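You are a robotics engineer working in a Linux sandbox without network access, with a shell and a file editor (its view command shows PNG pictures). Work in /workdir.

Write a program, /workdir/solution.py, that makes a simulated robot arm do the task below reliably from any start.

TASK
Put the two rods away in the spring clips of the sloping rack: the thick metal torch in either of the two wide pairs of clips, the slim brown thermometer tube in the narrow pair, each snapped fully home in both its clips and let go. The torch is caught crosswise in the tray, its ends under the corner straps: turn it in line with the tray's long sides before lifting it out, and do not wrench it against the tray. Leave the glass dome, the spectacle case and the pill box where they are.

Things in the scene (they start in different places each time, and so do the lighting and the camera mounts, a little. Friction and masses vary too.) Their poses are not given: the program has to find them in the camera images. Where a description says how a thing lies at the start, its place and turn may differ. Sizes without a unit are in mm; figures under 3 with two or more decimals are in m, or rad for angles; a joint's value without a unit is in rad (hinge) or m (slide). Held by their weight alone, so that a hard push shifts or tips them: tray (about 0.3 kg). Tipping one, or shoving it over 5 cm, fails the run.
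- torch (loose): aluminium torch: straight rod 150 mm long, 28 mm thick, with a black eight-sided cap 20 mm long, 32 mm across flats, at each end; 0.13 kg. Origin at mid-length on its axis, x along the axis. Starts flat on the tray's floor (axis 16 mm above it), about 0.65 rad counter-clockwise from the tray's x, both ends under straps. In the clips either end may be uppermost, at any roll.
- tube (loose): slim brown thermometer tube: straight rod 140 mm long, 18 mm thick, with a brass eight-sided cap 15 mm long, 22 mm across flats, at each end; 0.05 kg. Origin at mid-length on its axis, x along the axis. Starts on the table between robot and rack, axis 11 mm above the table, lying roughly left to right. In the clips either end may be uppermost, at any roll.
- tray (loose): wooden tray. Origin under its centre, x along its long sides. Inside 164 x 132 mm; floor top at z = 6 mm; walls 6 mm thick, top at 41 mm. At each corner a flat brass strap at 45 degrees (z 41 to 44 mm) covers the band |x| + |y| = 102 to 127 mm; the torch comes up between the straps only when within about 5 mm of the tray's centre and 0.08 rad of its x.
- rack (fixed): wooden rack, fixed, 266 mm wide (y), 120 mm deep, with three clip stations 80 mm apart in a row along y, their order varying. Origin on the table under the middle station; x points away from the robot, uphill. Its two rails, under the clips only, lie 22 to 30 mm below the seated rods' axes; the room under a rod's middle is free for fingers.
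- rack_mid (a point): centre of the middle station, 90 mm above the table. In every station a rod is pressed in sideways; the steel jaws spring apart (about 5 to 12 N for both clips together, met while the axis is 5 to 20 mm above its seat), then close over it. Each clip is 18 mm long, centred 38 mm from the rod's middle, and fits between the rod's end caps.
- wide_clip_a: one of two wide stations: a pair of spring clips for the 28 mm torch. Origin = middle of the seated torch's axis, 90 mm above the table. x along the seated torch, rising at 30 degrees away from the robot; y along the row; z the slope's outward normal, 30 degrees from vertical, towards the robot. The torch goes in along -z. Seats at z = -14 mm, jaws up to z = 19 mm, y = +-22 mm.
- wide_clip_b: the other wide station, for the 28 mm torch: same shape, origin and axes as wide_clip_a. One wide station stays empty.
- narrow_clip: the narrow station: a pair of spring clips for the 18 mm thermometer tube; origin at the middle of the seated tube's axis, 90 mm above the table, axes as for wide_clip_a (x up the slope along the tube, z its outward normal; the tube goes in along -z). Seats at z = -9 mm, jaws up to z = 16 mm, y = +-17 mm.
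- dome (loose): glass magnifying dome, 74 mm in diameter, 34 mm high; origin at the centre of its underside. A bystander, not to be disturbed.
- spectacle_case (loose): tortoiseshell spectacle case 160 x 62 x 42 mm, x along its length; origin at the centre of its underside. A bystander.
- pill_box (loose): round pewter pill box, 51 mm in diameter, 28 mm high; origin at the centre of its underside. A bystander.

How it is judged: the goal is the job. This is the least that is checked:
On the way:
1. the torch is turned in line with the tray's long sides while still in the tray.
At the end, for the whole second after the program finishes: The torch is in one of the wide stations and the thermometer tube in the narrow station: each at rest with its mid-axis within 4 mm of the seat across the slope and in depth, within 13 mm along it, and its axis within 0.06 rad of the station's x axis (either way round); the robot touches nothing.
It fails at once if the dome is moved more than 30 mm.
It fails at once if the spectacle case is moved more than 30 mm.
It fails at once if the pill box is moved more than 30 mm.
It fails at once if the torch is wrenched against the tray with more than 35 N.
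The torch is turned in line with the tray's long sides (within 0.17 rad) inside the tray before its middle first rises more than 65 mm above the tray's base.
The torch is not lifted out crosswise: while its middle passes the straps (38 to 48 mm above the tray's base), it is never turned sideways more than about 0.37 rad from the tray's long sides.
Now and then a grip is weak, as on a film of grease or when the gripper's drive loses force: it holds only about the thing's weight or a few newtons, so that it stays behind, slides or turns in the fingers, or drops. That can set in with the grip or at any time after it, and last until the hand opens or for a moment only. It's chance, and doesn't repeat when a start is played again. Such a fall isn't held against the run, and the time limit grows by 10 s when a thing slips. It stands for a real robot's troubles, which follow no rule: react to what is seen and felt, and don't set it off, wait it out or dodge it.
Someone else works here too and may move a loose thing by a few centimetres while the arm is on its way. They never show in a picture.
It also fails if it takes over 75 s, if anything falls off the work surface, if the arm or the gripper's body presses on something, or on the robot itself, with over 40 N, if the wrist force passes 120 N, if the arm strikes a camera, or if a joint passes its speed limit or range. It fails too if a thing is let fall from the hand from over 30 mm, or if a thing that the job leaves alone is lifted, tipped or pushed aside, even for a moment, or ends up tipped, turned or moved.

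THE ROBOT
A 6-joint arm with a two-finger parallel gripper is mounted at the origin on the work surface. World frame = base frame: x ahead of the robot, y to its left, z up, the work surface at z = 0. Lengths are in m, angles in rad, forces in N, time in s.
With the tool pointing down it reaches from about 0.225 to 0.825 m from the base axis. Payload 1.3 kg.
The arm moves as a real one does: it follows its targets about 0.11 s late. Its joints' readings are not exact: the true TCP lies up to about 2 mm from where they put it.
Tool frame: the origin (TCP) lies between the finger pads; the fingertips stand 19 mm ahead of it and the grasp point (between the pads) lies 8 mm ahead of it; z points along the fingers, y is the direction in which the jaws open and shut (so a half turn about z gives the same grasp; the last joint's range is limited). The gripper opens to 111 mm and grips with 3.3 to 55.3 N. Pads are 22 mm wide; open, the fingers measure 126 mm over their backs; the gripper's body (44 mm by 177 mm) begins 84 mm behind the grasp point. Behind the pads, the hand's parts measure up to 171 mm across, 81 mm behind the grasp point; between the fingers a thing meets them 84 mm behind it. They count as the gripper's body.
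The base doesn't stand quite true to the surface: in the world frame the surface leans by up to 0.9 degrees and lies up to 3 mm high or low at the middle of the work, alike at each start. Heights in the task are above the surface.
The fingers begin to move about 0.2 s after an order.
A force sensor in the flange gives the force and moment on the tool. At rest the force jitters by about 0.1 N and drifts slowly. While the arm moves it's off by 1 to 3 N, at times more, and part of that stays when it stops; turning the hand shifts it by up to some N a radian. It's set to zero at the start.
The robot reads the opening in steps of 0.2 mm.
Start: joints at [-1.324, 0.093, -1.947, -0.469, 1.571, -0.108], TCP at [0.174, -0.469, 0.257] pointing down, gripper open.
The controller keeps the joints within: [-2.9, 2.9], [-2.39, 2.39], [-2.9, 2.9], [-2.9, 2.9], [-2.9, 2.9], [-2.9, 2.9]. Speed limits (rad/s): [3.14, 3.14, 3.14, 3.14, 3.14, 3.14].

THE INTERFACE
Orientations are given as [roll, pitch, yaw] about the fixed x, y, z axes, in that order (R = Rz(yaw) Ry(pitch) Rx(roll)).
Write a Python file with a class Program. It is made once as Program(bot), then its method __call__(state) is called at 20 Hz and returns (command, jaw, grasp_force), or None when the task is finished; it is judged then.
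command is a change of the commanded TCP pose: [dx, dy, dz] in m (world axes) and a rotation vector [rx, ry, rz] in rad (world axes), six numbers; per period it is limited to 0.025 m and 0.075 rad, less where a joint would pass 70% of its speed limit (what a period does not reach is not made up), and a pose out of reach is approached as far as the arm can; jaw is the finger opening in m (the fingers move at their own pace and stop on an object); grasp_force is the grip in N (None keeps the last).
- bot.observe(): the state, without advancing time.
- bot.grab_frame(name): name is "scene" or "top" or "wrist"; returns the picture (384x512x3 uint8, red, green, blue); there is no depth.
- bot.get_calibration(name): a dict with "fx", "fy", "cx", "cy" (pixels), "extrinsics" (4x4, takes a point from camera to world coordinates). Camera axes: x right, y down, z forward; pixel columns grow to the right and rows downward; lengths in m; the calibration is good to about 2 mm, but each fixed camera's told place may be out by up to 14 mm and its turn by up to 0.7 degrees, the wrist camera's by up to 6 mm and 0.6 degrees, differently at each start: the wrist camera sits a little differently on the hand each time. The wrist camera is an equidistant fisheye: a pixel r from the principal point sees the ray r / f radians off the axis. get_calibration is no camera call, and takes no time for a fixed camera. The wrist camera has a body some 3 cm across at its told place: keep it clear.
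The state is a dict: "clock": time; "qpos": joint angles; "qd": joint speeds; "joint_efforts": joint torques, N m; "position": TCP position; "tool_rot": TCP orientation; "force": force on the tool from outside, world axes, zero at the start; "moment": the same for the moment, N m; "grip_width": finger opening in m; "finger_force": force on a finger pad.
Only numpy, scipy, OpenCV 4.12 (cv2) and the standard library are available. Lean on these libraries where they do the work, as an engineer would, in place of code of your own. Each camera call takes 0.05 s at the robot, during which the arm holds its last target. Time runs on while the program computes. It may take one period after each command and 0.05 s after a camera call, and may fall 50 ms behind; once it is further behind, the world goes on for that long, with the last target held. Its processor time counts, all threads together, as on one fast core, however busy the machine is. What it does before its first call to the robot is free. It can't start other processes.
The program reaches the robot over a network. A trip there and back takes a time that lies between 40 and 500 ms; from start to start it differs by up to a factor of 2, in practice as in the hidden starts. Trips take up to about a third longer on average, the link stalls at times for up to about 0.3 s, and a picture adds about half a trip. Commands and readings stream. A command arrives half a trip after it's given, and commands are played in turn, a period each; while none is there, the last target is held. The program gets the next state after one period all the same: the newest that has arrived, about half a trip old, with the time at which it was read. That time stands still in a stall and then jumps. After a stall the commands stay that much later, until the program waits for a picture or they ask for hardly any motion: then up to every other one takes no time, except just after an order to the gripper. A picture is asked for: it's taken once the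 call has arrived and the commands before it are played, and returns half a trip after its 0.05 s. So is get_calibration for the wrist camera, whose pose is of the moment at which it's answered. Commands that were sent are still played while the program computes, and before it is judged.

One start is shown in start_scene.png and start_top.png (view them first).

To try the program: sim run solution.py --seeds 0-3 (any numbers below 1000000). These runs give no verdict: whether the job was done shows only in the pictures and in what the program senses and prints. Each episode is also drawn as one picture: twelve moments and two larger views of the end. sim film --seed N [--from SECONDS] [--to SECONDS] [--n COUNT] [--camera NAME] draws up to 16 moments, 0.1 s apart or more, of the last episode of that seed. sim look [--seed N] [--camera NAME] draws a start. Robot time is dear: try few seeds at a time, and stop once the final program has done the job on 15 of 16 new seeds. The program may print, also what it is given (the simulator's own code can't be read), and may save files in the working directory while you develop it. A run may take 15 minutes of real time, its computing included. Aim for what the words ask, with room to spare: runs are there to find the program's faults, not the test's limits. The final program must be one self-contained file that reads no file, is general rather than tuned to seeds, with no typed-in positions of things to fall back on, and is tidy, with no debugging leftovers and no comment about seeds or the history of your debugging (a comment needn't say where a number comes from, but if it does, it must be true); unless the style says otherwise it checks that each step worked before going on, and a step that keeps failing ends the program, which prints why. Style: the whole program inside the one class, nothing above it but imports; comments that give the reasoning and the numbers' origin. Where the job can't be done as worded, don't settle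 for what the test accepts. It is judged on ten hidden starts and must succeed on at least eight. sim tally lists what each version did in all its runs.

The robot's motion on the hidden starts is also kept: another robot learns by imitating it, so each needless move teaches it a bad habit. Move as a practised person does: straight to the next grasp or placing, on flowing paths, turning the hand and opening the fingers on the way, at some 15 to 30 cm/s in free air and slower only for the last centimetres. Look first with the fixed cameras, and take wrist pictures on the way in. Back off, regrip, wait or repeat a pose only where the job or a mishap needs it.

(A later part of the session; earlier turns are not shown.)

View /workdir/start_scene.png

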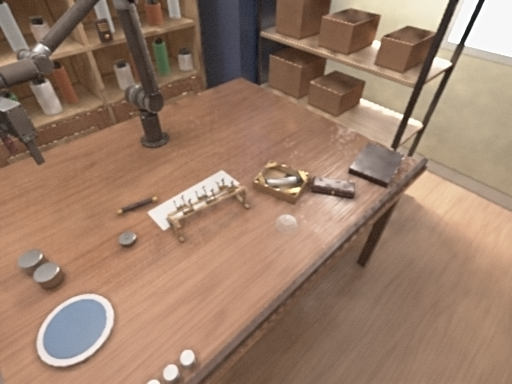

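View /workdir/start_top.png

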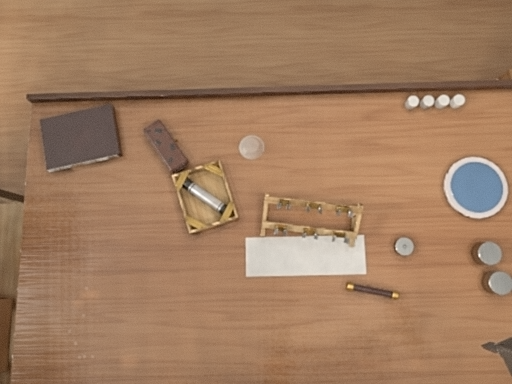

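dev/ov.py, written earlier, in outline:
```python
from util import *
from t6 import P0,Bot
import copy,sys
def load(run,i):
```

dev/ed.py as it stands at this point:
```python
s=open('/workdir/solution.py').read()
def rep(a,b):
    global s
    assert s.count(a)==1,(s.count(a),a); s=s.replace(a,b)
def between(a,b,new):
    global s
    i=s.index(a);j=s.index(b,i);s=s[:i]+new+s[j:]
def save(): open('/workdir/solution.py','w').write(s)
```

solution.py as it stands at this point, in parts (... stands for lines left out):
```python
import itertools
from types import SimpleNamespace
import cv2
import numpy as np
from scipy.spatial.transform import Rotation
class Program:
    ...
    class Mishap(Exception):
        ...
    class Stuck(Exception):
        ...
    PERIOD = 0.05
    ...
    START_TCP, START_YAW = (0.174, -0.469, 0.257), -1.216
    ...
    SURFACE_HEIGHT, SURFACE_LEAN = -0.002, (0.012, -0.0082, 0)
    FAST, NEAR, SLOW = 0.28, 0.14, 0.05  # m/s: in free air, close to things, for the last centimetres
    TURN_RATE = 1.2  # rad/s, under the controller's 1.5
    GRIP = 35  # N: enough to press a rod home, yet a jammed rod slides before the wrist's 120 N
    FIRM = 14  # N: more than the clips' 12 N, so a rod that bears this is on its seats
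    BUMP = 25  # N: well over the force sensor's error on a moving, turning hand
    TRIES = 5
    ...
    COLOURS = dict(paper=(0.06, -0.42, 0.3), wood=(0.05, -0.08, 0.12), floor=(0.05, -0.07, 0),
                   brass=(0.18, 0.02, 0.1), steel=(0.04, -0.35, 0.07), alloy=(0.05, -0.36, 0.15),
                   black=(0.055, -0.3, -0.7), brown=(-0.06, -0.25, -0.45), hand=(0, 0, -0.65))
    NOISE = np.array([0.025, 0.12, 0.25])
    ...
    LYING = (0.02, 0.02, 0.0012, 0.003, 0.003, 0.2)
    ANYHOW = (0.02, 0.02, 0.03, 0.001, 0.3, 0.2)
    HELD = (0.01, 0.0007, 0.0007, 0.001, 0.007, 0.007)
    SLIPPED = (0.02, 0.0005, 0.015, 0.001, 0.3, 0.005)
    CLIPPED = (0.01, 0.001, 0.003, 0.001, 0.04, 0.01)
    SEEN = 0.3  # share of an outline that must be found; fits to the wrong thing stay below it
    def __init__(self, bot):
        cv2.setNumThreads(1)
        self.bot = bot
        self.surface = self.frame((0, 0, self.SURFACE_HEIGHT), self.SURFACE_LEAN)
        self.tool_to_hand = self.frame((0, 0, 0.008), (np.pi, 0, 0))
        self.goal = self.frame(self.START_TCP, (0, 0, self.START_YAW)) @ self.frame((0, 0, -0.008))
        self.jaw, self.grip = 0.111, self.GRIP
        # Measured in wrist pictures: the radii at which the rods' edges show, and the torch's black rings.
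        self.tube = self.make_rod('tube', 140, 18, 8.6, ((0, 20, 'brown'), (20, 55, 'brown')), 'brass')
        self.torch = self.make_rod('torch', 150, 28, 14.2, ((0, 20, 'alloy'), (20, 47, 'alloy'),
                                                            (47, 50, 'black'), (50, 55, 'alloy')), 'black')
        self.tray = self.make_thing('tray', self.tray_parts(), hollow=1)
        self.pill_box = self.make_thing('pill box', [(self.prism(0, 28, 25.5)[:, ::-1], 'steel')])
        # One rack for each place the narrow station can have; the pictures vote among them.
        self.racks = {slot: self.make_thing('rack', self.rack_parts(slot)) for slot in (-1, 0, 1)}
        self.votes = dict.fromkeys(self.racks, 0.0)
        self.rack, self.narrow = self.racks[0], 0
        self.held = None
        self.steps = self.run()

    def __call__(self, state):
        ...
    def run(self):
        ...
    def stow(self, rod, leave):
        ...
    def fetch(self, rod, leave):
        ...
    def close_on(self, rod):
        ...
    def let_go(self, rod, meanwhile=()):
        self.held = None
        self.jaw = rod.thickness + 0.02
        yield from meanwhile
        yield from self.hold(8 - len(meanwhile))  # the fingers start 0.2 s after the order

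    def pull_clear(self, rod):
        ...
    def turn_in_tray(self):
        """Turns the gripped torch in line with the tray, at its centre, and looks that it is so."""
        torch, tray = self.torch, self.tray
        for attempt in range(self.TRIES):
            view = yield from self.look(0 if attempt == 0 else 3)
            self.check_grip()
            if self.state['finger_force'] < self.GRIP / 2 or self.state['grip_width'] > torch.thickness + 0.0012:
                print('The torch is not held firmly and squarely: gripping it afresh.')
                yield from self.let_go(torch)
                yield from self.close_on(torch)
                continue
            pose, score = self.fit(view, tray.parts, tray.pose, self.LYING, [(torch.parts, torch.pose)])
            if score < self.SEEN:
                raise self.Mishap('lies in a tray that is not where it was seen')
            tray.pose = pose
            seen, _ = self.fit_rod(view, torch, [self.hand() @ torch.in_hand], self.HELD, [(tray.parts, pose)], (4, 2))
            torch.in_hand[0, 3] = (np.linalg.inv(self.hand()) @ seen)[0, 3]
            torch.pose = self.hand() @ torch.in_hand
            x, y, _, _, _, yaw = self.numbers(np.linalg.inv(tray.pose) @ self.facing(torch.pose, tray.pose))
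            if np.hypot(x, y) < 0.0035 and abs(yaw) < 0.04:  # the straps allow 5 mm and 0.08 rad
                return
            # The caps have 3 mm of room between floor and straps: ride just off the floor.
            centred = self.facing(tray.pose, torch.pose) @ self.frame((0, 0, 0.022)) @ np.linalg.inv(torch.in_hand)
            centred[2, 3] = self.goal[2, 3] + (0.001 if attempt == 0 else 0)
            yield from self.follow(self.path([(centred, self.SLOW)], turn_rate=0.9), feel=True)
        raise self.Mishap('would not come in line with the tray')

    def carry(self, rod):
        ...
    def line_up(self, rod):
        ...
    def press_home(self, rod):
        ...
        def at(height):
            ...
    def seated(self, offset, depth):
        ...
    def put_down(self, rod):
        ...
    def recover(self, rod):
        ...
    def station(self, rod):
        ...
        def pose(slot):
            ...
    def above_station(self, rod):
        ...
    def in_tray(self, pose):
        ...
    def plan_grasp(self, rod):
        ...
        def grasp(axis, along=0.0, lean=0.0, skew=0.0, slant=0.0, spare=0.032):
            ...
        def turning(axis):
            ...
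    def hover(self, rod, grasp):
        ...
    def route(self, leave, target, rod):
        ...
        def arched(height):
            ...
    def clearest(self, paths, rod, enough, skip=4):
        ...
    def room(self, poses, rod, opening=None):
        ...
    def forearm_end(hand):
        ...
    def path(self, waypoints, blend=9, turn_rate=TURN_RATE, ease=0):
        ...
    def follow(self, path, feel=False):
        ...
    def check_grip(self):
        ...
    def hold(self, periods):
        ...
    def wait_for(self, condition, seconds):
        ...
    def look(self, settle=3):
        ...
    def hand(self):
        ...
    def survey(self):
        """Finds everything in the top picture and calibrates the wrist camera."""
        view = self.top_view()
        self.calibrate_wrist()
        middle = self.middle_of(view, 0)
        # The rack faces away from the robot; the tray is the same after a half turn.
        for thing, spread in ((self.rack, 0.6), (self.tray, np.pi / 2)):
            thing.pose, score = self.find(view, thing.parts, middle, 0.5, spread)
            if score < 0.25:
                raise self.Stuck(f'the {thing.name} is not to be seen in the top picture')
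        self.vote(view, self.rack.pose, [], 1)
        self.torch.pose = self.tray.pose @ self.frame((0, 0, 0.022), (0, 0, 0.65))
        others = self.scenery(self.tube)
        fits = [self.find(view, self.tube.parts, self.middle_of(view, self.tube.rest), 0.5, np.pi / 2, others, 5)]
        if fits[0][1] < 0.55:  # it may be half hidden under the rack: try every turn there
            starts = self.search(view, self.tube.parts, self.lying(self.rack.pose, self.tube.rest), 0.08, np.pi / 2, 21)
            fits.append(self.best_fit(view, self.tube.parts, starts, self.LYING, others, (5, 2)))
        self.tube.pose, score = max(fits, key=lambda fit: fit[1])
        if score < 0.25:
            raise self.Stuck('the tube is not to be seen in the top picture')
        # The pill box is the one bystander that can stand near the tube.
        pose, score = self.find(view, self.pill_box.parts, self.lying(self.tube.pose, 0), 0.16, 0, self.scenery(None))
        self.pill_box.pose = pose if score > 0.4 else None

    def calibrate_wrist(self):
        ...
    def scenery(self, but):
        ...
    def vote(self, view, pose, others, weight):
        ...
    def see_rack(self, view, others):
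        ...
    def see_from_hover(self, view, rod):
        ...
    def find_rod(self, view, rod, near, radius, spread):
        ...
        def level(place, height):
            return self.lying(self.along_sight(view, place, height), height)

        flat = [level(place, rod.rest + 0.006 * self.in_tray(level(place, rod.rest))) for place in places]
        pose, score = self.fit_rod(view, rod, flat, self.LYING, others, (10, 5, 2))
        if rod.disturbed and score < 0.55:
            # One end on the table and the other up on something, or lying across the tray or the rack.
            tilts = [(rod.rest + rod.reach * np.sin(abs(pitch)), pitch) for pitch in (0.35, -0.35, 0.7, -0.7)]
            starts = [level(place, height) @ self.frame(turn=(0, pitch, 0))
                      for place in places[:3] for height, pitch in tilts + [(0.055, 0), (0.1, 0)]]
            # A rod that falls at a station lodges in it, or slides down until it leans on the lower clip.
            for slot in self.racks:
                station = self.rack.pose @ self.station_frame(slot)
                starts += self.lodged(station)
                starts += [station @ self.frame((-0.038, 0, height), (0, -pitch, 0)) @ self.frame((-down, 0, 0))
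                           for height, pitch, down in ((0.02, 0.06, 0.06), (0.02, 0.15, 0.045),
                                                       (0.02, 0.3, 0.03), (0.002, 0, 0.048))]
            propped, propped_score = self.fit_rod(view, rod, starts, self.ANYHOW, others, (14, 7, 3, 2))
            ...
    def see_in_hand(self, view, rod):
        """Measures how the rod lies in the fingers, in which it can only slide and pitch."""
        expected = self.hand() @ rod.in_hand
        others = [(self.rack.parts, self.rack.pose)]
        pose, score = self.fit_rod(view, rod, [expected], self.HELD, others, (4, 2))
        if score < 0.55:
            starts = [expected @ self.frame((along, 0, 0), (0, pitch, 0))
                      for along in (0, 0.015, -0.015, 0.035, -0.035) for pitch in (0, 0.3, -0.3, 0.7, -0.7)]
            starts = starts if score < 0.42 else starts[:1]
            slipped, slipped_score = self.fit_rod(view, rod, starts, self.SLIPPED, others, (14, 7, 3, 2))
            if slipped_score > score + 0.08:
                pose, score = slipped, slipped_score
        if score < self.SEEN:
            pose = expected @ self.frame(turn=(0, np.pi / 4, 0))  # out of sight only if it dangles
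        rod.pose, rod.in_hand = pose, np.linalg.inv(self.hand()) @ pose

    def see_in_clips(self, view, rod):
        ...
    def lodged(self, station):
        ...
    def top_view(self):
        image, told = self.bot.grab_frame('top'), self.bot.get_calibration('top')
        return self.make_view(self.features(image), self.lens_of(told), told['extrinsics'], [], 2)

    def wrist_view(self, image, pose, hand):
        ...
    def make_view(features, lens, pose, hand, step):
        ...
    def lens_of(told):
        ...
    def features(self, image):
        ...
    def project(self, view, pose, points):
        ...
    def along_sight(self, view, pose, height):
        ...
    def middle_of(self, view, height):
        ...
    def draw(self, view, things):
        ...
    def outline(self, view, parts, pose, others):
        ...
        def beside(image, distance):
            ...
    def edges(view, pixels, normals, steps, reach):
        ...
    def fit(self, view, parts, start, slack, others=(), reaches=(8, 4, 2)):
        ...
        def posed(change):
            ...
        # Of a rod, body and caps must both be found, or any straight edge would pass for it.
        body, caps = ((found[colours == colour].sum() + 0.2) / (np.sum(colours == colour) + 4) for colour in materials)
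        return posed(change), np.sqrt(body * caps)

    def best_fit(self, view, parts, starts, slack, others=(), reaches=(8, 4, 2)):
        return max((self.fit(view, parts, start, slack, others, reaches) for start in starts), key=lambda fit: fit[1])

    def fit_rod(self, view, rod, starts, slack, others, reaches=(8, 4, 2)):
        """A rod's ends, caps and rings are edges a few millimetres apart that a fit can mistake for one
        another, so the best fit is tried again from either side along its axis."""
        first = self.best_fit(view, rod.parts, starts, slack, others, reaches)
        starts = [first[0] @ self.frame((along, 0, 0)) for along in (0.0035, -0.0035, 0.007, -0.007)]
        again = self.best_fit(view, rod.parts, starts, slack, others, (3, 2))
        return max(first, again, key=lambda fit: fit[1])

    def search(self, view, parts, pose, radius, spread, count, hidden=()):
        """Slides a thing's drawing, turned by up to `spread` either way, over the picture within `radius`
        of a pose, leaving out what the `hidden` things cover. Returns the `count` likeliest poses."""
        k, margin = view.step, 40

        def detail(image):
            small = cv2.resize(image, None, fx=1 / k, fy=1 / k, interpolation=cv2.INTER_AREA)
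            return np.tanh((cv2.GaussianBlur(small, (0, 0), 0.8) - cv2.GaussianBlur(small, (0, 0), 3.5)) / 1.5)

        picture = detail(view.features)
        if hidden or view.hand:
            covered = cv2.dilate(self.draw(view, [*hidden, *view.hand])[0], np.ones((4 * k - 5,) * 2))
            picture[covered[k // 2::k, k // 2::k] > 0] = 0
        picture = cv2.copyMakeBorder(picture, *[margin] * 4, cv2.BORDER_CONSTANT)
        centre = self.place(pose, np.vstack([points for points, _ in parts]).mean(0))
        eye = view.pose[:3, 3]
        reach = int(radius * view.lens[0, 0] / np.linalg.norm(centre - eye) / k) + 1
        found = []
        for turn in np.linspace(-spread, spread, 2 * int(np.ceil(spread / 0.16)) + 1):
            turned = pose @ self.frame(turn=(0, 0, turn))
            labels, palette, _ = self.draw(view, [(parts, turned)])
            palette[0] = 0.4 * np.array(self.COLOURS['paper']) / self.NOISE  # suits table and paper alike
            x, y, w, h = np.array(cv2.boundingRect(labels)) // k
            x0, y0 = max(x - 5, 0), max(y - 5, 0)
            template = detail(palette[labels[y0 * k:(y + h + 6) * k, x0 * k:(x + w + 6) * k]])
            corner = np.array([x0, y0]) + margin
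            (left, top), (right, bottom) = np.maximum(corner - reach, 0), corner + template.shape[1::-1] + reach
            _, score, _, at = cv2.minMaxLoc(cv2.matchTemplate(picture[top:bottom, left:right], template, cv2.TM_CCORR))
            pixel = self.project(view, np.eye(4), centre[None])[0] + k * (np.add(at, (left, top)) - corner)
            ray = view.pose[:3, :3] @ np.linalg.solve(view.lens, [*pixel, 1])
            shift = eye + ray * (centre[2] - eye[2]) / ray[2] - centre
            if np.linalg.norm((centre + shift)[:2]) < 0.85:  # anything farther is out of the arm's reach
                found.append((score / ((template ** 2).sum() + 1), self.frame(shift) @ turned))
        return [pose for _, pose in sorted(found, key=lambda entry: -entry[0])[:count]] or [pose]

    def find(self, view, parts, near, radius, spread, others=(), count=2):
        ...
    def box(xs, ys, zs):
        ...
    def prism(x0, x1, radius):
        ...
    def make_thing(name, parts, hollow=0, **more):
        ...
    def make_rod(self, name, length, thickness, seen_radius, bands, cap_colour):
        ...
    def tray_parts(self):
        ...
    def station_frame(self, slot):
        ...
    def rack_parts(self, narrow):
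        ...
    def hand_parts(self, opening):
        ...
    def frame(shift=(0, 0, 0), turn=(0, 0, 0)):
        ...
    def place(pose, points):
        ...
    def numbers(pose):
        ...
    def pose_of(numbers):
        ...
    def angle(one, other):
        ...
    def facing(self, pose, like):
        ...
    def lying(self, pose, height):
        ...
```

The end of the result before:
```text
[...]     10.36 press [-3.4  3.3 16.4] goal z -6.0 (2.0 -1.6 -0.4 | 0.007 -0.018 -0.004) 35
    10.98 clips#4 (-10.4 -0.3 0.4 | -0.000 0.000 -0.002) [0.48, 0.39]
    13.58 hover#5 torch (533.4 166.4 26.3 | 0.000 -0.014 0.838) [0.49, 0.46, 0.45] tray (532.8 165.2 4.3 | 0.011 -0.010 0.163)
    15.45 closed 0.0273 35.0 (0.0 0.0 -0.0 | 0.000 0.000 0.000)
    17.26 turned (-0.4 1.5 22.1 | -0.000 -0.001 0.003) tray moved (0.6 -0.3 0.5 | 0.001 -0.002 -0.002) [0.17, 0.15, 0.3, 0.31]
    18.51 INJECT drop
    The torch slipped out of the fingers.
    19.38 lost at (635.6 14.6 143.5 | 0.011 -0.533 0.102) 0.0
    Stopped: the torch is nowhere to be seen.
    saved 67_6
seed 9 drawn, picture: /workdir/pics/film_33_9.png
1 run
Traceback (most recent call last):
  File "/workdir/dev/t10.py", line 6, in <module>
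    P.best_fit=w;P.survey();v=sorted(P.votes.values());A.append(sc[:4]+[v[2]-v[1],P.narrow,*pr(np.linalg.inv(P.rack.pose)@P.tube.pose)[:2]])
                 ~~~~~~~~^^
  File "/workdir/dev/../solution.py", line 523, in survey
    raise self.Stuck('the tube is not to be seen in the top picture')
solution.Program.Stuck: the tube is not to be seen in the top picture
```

```bash
cd /workdir/dev; cat > t11.py <<'E'
from ov import *
o=[]
for r,i,rod in (('66_12',8,P.tube),('66_12',19,P.torch),('66_12',17,P.torch),('67_6',9,P.torch)):
    p,v=load(r,i)
    if i==17: q=P.hand()@p['in_hand']
    elif i==9: q=P.station(rod)
    else:
        rk,s=P.fit(v,P.rack.parts,P.rack.pose,P.LYING,[(rod.parts,P.station(rod))]);print(s,pr(np.linalg.inv(P.rack.pose)@rk));P.rack.pose=rk
        q=P.station(rod)@P.frame((-.009,0,0))
    print([round(float(P.fit(v,rod.parts,q@P.frame((a,0,0)),P.CLIPPED,P.scenery(rod),re)[1]),2) for re in ((8,4,2),(3,2)) for a in (.004,0,-.004)])
    o.append(show(v,p['im'],[(rod.parts,q),(P.rack.parts,P.rack.pose)])[150:800,250:1200])
cv2.imwrite('m.png',tile(o,2))
E
python3 t11.py
```

View /workdir/dev/m.png

View /workdir/pics/film_33_9.png

```text
0.5365334583556869 [0.302 3.013 0.298 0.002 0.    0.006]
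[0.33, 0.64, 0.63, 0.3, 0.63, 0.64]
0.49738911009153347 [-1.618  0.164  0.462  0.002  0.     0.   ]
[0.3, 0.53, 0.53, 0.25, 0.53, 0.32]
[0.22, 0.47, 0.53, 0.22, 0.21, 0.53]
[0.08, 0.07, 0.07, 0.08, 0.08, 0.08]
```

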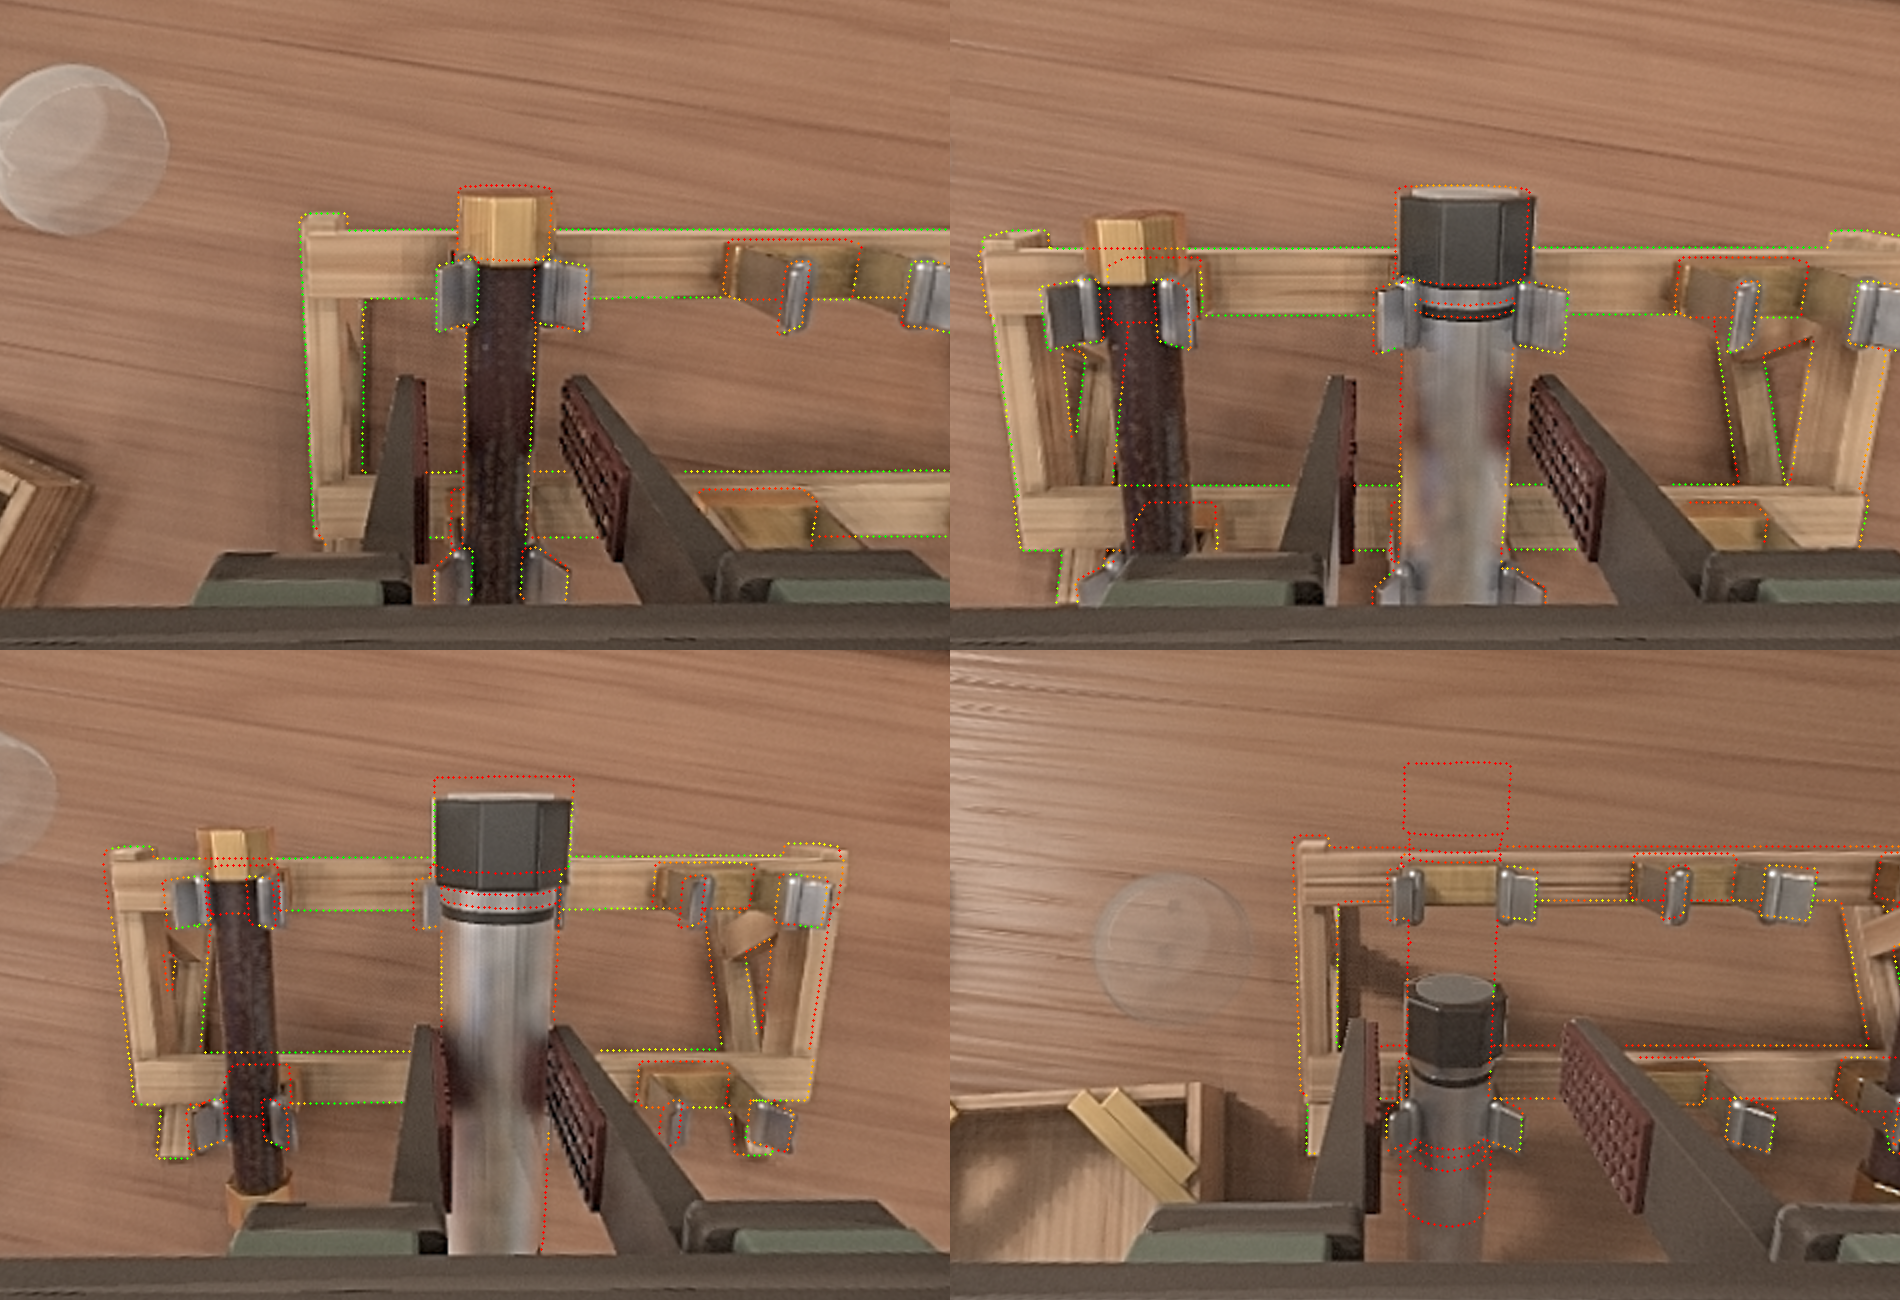

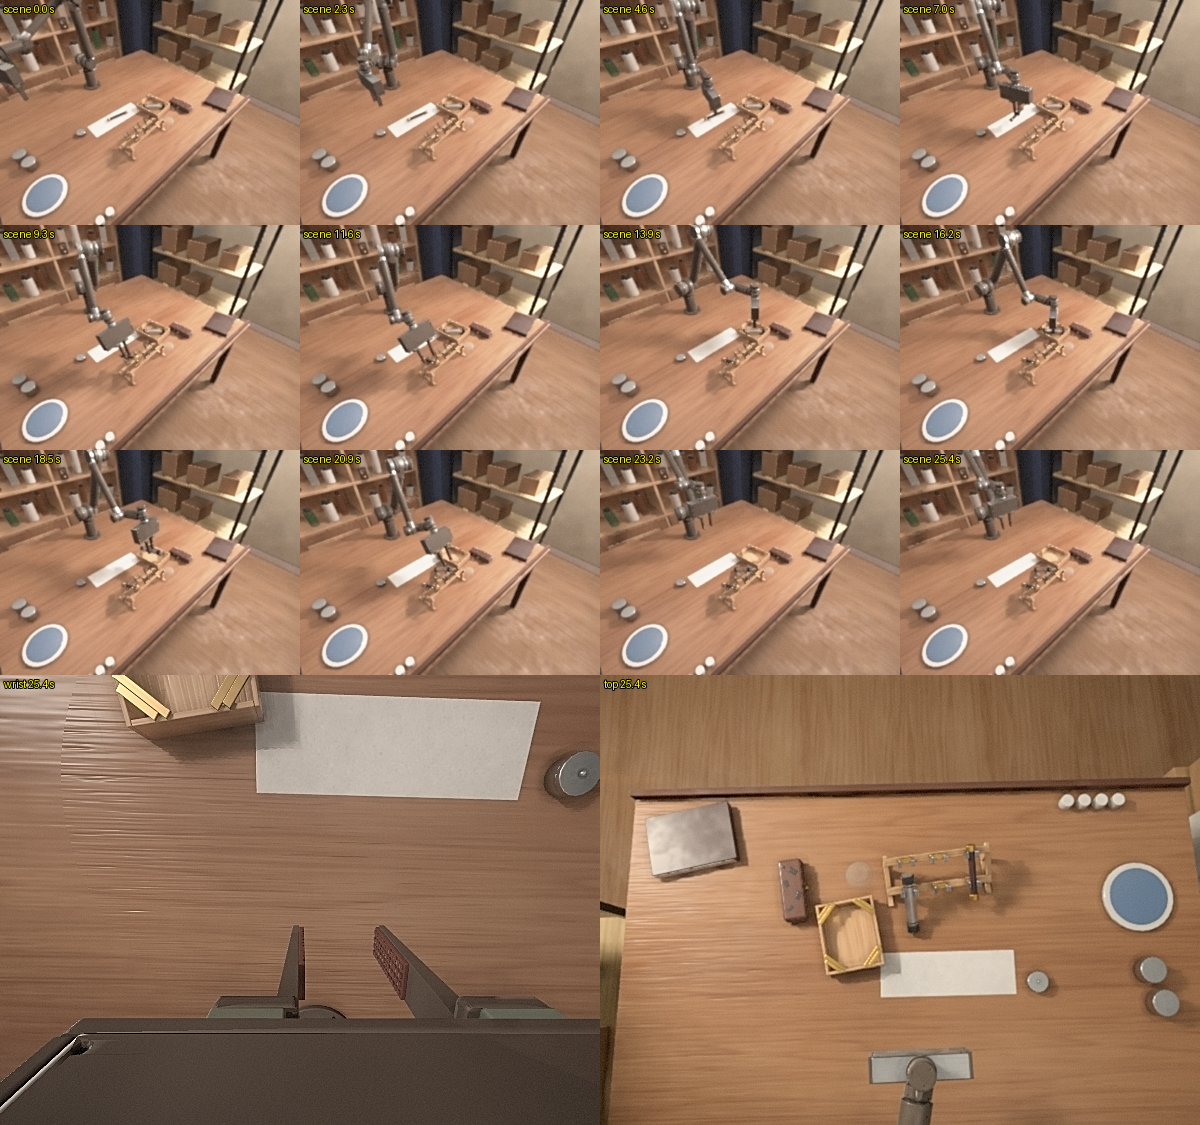

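```bash
cd /workdir/dev; python3 - <<'E'
from ed import *
between("    def fit_rod(","    def search(self",'''    def fit_rod(self, view, rod, starts, slack, others, reaches=(8, 4, 2), travel=0.015):
        """A rod's ends, caps and rings are edges a few millimetres apart that a fit can mistake for one
        another, so each start is first slid along its axis, up to `travel`, to where they match best."""
        shifts = np.arange(-travel, travel + 0.0005, 0.001)[:, None] * (1, 0, 0)

        def slid(start):
            points, normals, steps, _ = self.outline(view, rod.parts, start, others)
            axis = np.diff(self.project(view, start, shifts[[0, -1]]), axis=0)[0]
            across = np.abs(normals @ axis) > 0.7 * np.linalg.norm(axis)
            if not across.any():
                return start
            pixels = self.project(view, start, (shifts[:, None] + points[across]).reshape(-1, 3))
            normals, steps = (np.tile(values[across], (len(shifts), 1)) for values in (normals, steps))
            strengths = self.edges(view, pixels, normals, steps, 1)[1]
            return start @ self.frame(shifts[np.argmax(strengths.reshape(len(shifts), -1).sum(1))])

        return self.best_fit(view, rod.parts, map(slid, starts), slack, others, reaches)

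    def search(self''')
rep("self.HELD, [(tray.parts, pose)], (4, 2))","self.HELD, [(tray.parts, pose)], (4, 2, 2))")
between("        pose, score = self.fit_rod(view, rod, [expected]","            if slipped_score",'''        pose, score = self.fit_rod(view, rod, [expected], self.HELD, others, (4, 2, 2))
        if score < 0.5:
            pitches = (0, 0.15, -0.15, 0.35, -0.35, 0.7, -0.7) if score < 0.42 else (0,)
            starts = [expected @ self.frame(turn=(0, pitch, 0)) for pitch in pitches]
            slipped, slipped_score = self.fit_rod(view, rod, starts, self.SLIPPED, others, (10, 5, 3, 2), 0.04)
''')
rep("self.ANYHOW, others, (14, 7, 3, 2))","self.ANYHOW, others, (12, 6, 2), 0.025)")
rep("""in ((0.02, 0.06, 0.06), (0.02, 0.15, 0.045),
                                                       (0.02, 0.3, 0.03), (0.002, 0, 0.048))]""","""in ((0.02, 0.1, 0.055), (0.02, 0.25, 0.035), (0.005, 0.05, 0.04))]""")
rep('''        return self.make_view(self.features(image), self.lens_of(told), told['extrinsics'], [], 2)
''','''        pose = told['extrinsics']
        if self.rack_from_top is not None:  # the rack is fixed, so where it has since been seen corrects the camera
            pose = self.frame((self.rack.pose - self.rack_from_top)[:3, 3]) @ pose
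        return self.make_view(self.features(image), self.lens_of(told), pose, [], 2)
''')
rep("        self.held = None\n        self.steps","        self.rack_from_top = None\n        self.held = None\n        self.steps")
rep("        self.vote(view, self.rack.pose, [], 1)\n","        self.vote(view, self.rack.pose, [], 1)\n        self.rack_from_top = self.rack.pose\n")
save()
E
cat > t12.py <<'E'
from ov import *
import glob,time
for f in sorted(glob.glob('data/run_*')):
    r=f[9:-4];d=L('run_'+r);print(r,end=': ')
    for i,p in enumerate(d['pics'][1:],1):
        st=p['state'];H=pose(st)@P.tool_to_hand
        if p['things']['rack'] is None: continue
        P.narrow=p['narrow'];P.rack=P.racks[P.narrow];P.rack.pose=p['things']['rack'];P.tray.pose=p['things']['tray']
        for rod in (P.tube,P.torch):
            o=pr(np.linalg.inv(P.station(rod))@H)
            if np.linalg.norm(o[:2])<20 and abs(o[4])<.15 and o[2]<70:
                _,v=load(r,i);sc=[];fr=P.fit_rod
                def w(*a): x=fr(*a);sc.append(round(float(x[1]),2));return x
                P.fit_rod=w;t=time.time()
                try:
                    if o[2]<30: q=P.see_in_clips(v,rod);k='C'
                    elif p['in_hand'] is not None: rod.in_hand=p['in_hand'];P.see_in_hand(v,rod);q=np.linalg.inv(p['in_hand'])@rod.in_hand;k='H'
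                    else: rod.disturbed=True;P.find_rod(v,rod,P.lying(H,rod.rest),.25,np.pi/2);q=np.linalg.inv(P.station(rod))@P.facing(rod.pose,P.rack.pose);k='F'
                    print(f'\n   {k}{i} {rod.name}',pr(q)[[0,1,2,4]].round(2),sc,round(time.time()-t,2),end='')
                except P.Mishap: print('\n   MISS',i,rod.name,sc,end='')
                del P.fit_rod
    print()
E
python3 t12.py
```

```text
Traceback (most recent call last):
  File "/workdir/dev/t12.py", line 1, in <module>
    from ov import *
  File "/workdir/dev/ov.py", line 2, in <module>
    from t6 import P0,Bot
  File "/workdir/dev/t6.py", line 2, in <module>
    from solution import Program
  File "/workdir/dev/../solution.py", line 807
    def search(self    def search(self, view, parts, pose, radius, spread, count, hidden=()):
                       ^^^
SyntaxError: invalid syntax
```

```bash
cd /workdir/dev; sed -i 's/    def search(self    def search(self/    def search(self/' ../solution.py; wc -l ../solution.py; python3 t12.py
```

```text
958 ../solution.py
49_4: 
   H4 tube [ 0.89  0.08  0.05 -0.  ] [0.63] 0.01
   C5 tube [-8.79 -0.04  0.63 -0.01] [0.6] 0.05
   H11 torch [ 0.34  0.09 -0.04  0.  ] [0.67] 0.01
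   C12 torch [-8.15  0.01  0.83  0.01] [0.58] 0.05
52_16: 
   H4 tube [ 0.53  0.15 -0.01 -0.  ] [0.69] 0.01
   MISS 5 tube [0.16]
   F6 tube [-141.17   -0.02   -7.95    0.52] [0.51, 0.51] 0.41
   H8 tube [ 0.83  0.11  0.   -0.  ] [0.6] 0.01
   C9 tube [-10.08  -0.22   0.35  -0.02] [0.63] 0.04
   H13 torch [-0.03 -0.02  0.   -0.  ] [0.67] 0.01
   MISS 14 torch [0.27]
   F15 torch [-19.49  -3.61  11.1   -0.25] [0.2, 0.25] 0.53
54_7: 
   H2 tube [ 0.11  0.08 -0.02 -0.  ] [0.58] 0.01
   C3 tube [-9.55 -0.24  0.42  0.  ] [0.54] 0.04
   H7 torch [ 0.16 -0.12  0.14 -0.  ] [0.67] 0.01
   C8 torch [-8.37  0.1   1.48  0.  ] [0.59] 0.04
54_9: 
   H5 tube [-2.51  0.41 -0.09 -0.  ] [0.63] 0.01
   C6 tube [-11.36  -0.37  -0.57   0.02] [0.48] 0.04
   H16 torch [-7.61  0.09 -0.13  0.  ] [0.71] 0.01
   C17 torch [-6.12 -0.59  1.14 -0.  ] [0.41] 0.04
55_15: 
   H3 tube [ 0.21  0.16  0.06 -0.  ] [0.57] 0.01
   C4 tube [-9.93 -0.64  0.75 -0.02] [0.57] 0.04
   H8 torch [-0.   -0.16  0.03 -0.  ] [0.67] 0.01
   C9 torch [-10.17  -0.6    1.02   0.01] [0.58] 0.05
55_9: 
   H2 tube [-1.22  0.05  0.03 -0.  ] [0.54] 0.01
   C3 tube [-10.28  -0.4    0.73  -0.01] [0.56] 0.04
   H7 torch [-0.06 -0.04 -0.02 -0.  ] [0.63] 0.01
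   C8 torch [-8.63 -0.1   1.1   0.02] [0.49] 0.04
58_14: 
   H3 tube [ 1.62  0.05  0.06 -0.  ] [0.61] 0.01
   C4 tube [-8.76 -0.19 -1.1  -0.  ] [0.57] 0.04
   H8 torch [-0.07 -0.09  0.08 -0.  ] [0.65] 0.01
   C9 torch [-9.98 -0.29  0.92  0.  ] [0.58] 0.04
61_19: 
   H2 tube [ 0.9   0.16  0.02 -0.  ] [0.65] 0.01
   C3 tube [-9.39 -0.31  0.13  0.01] [0.59] 0.04
   H7 torch [ 0.24 -0.12  0.08 -0.  ] [0.63] 0.01
   C8 torch [-9.72 -0.65  0.75 -0.  ] [0.49] 0.05
63_10: 
   H2 tube [ 0.    0.   -0.    0.78] [0.06, 0.13] 0.06
   F3 tube [-182.65 -148.65   13.72    0.12] [0.1, 0.18] 0.44
   H5 tube [ 1.18 -0.11  0.07 -0.  ] [0.6] 0.01
   C6 tube [-8.51 -0.5   0.27 -0.01] [0.6] 0.05
   H14 torch [ 0.01  0.02 -0.13  0.  ] [0.65] 0.01
   C15 torch [-8.52 -0.66  0.7   0.02] [0.56] 0.05
63_14: 
   H2 tube [1.67 0.31 0.02 0.  ] [0.55] 0.01
   C3 tube [-10.    -0.41   1.06  -0.01] [0.59] 0.04
   H7 torch [ 0.66 -0.19  0.09 -0.  ] [0.54] 0.01
   C8 torch [-8.62 -0.5   0.58  0.01] [0.48] 0.05
63_24: 
   H2 tube [-0.43  0.18  0.07 -0.  ] [0.58] 0.01
   C3 tube [-10.14  -0.46   0.34   0.01] [0.62] 0.04
   H7 torch [ 0.09 -0.08  0.02  0.  ] [0.62] 0.01
   C8 torch [-10.44  -0.41   0.08   0.02] [0.52] 0.04
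66_12: 
   H2 tube [-1.38  0.1   0.05 -0.  ] [0.58] 0.01
   C3 tube [-1.3   0.81 16.96 -0.02] [0.62] 0.04
   H6 tube [-1.19  0.06  0.04 -0.  ] [0.53] 0.01
   C7 tube [ 1.46 -0.31  0.06 -0.02] [0.57] 0.04
   C8 tube [-11.19  -0.54  -0.08  -0.  ] [0.58] 0.04
   F9 tube [-11.13  -0.76  -0.27  -0.03] [0.3, 0.52] 0.44
   H13 torch [-0.13 -0.04 -0.01 -0.  ] [0.62] 0.01
   C14 torch [-1.96 -0.47 18.45 -0.01] [0.63] 0.04
   H17 torch [-5.27 -0.16 -5.51  0.01] [0.46, 0.58] 0.02
   C18 torch [ 1.7  -1.36  0.55  0.  ] [0.7] 0.04
   C19 torch [-9.84 -0.63  0.68 -0.01] [0.53] 0.04
   F20 torch [-11.34  -0.77  -1.9    0.02] [0.3, 0.7] 0.46
67_3: 
   H2 tube [0.25 0.19 0.04 0.  ] [0.48, 0.48] 0.01
   C3 tube [-11.51  -0.34   0.09   0.  ] [0.43] 0.04
   H7 torch [ 0.91  0.1  -0.01 -0.  ] [0.45, 0.45] 0.02
   C8 torch [-10.8   -0.12  -0.38   0.02] [0.38] 0.04
67_6: 
   H2 tube [ 0.04  0.09  0.04 -0.  ] [0.5] 0.01
   C3 tube [ 2.61 -0.88  1.36 -0.02] [0.52] 0.04
   C4 tube [-10.56  -0.35   0.37   0.  ] [0.49] 0.04
   H8 torch [ 0.   -0.    0.    0.78] [0.14, 0.17] 0.09
   F9 torch [-71.49   4.37  -4.57  -0.08] [0.11, 0.31] 0.48
69_5: 
   H2 tube [ 1.29 -0.11  0.   -0.  ] [0.57] 0.01
   C3 tube [-11.22  -0.31   0.41   0.01] [0.54] 0.04
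   H7 torch [-0.06 -0.29  0.02 -0.  ] [0.52] 0.01
   C8 torch [-7.24  0.17  1.16 -0.01] [0.62] 0.05
69_6:
```

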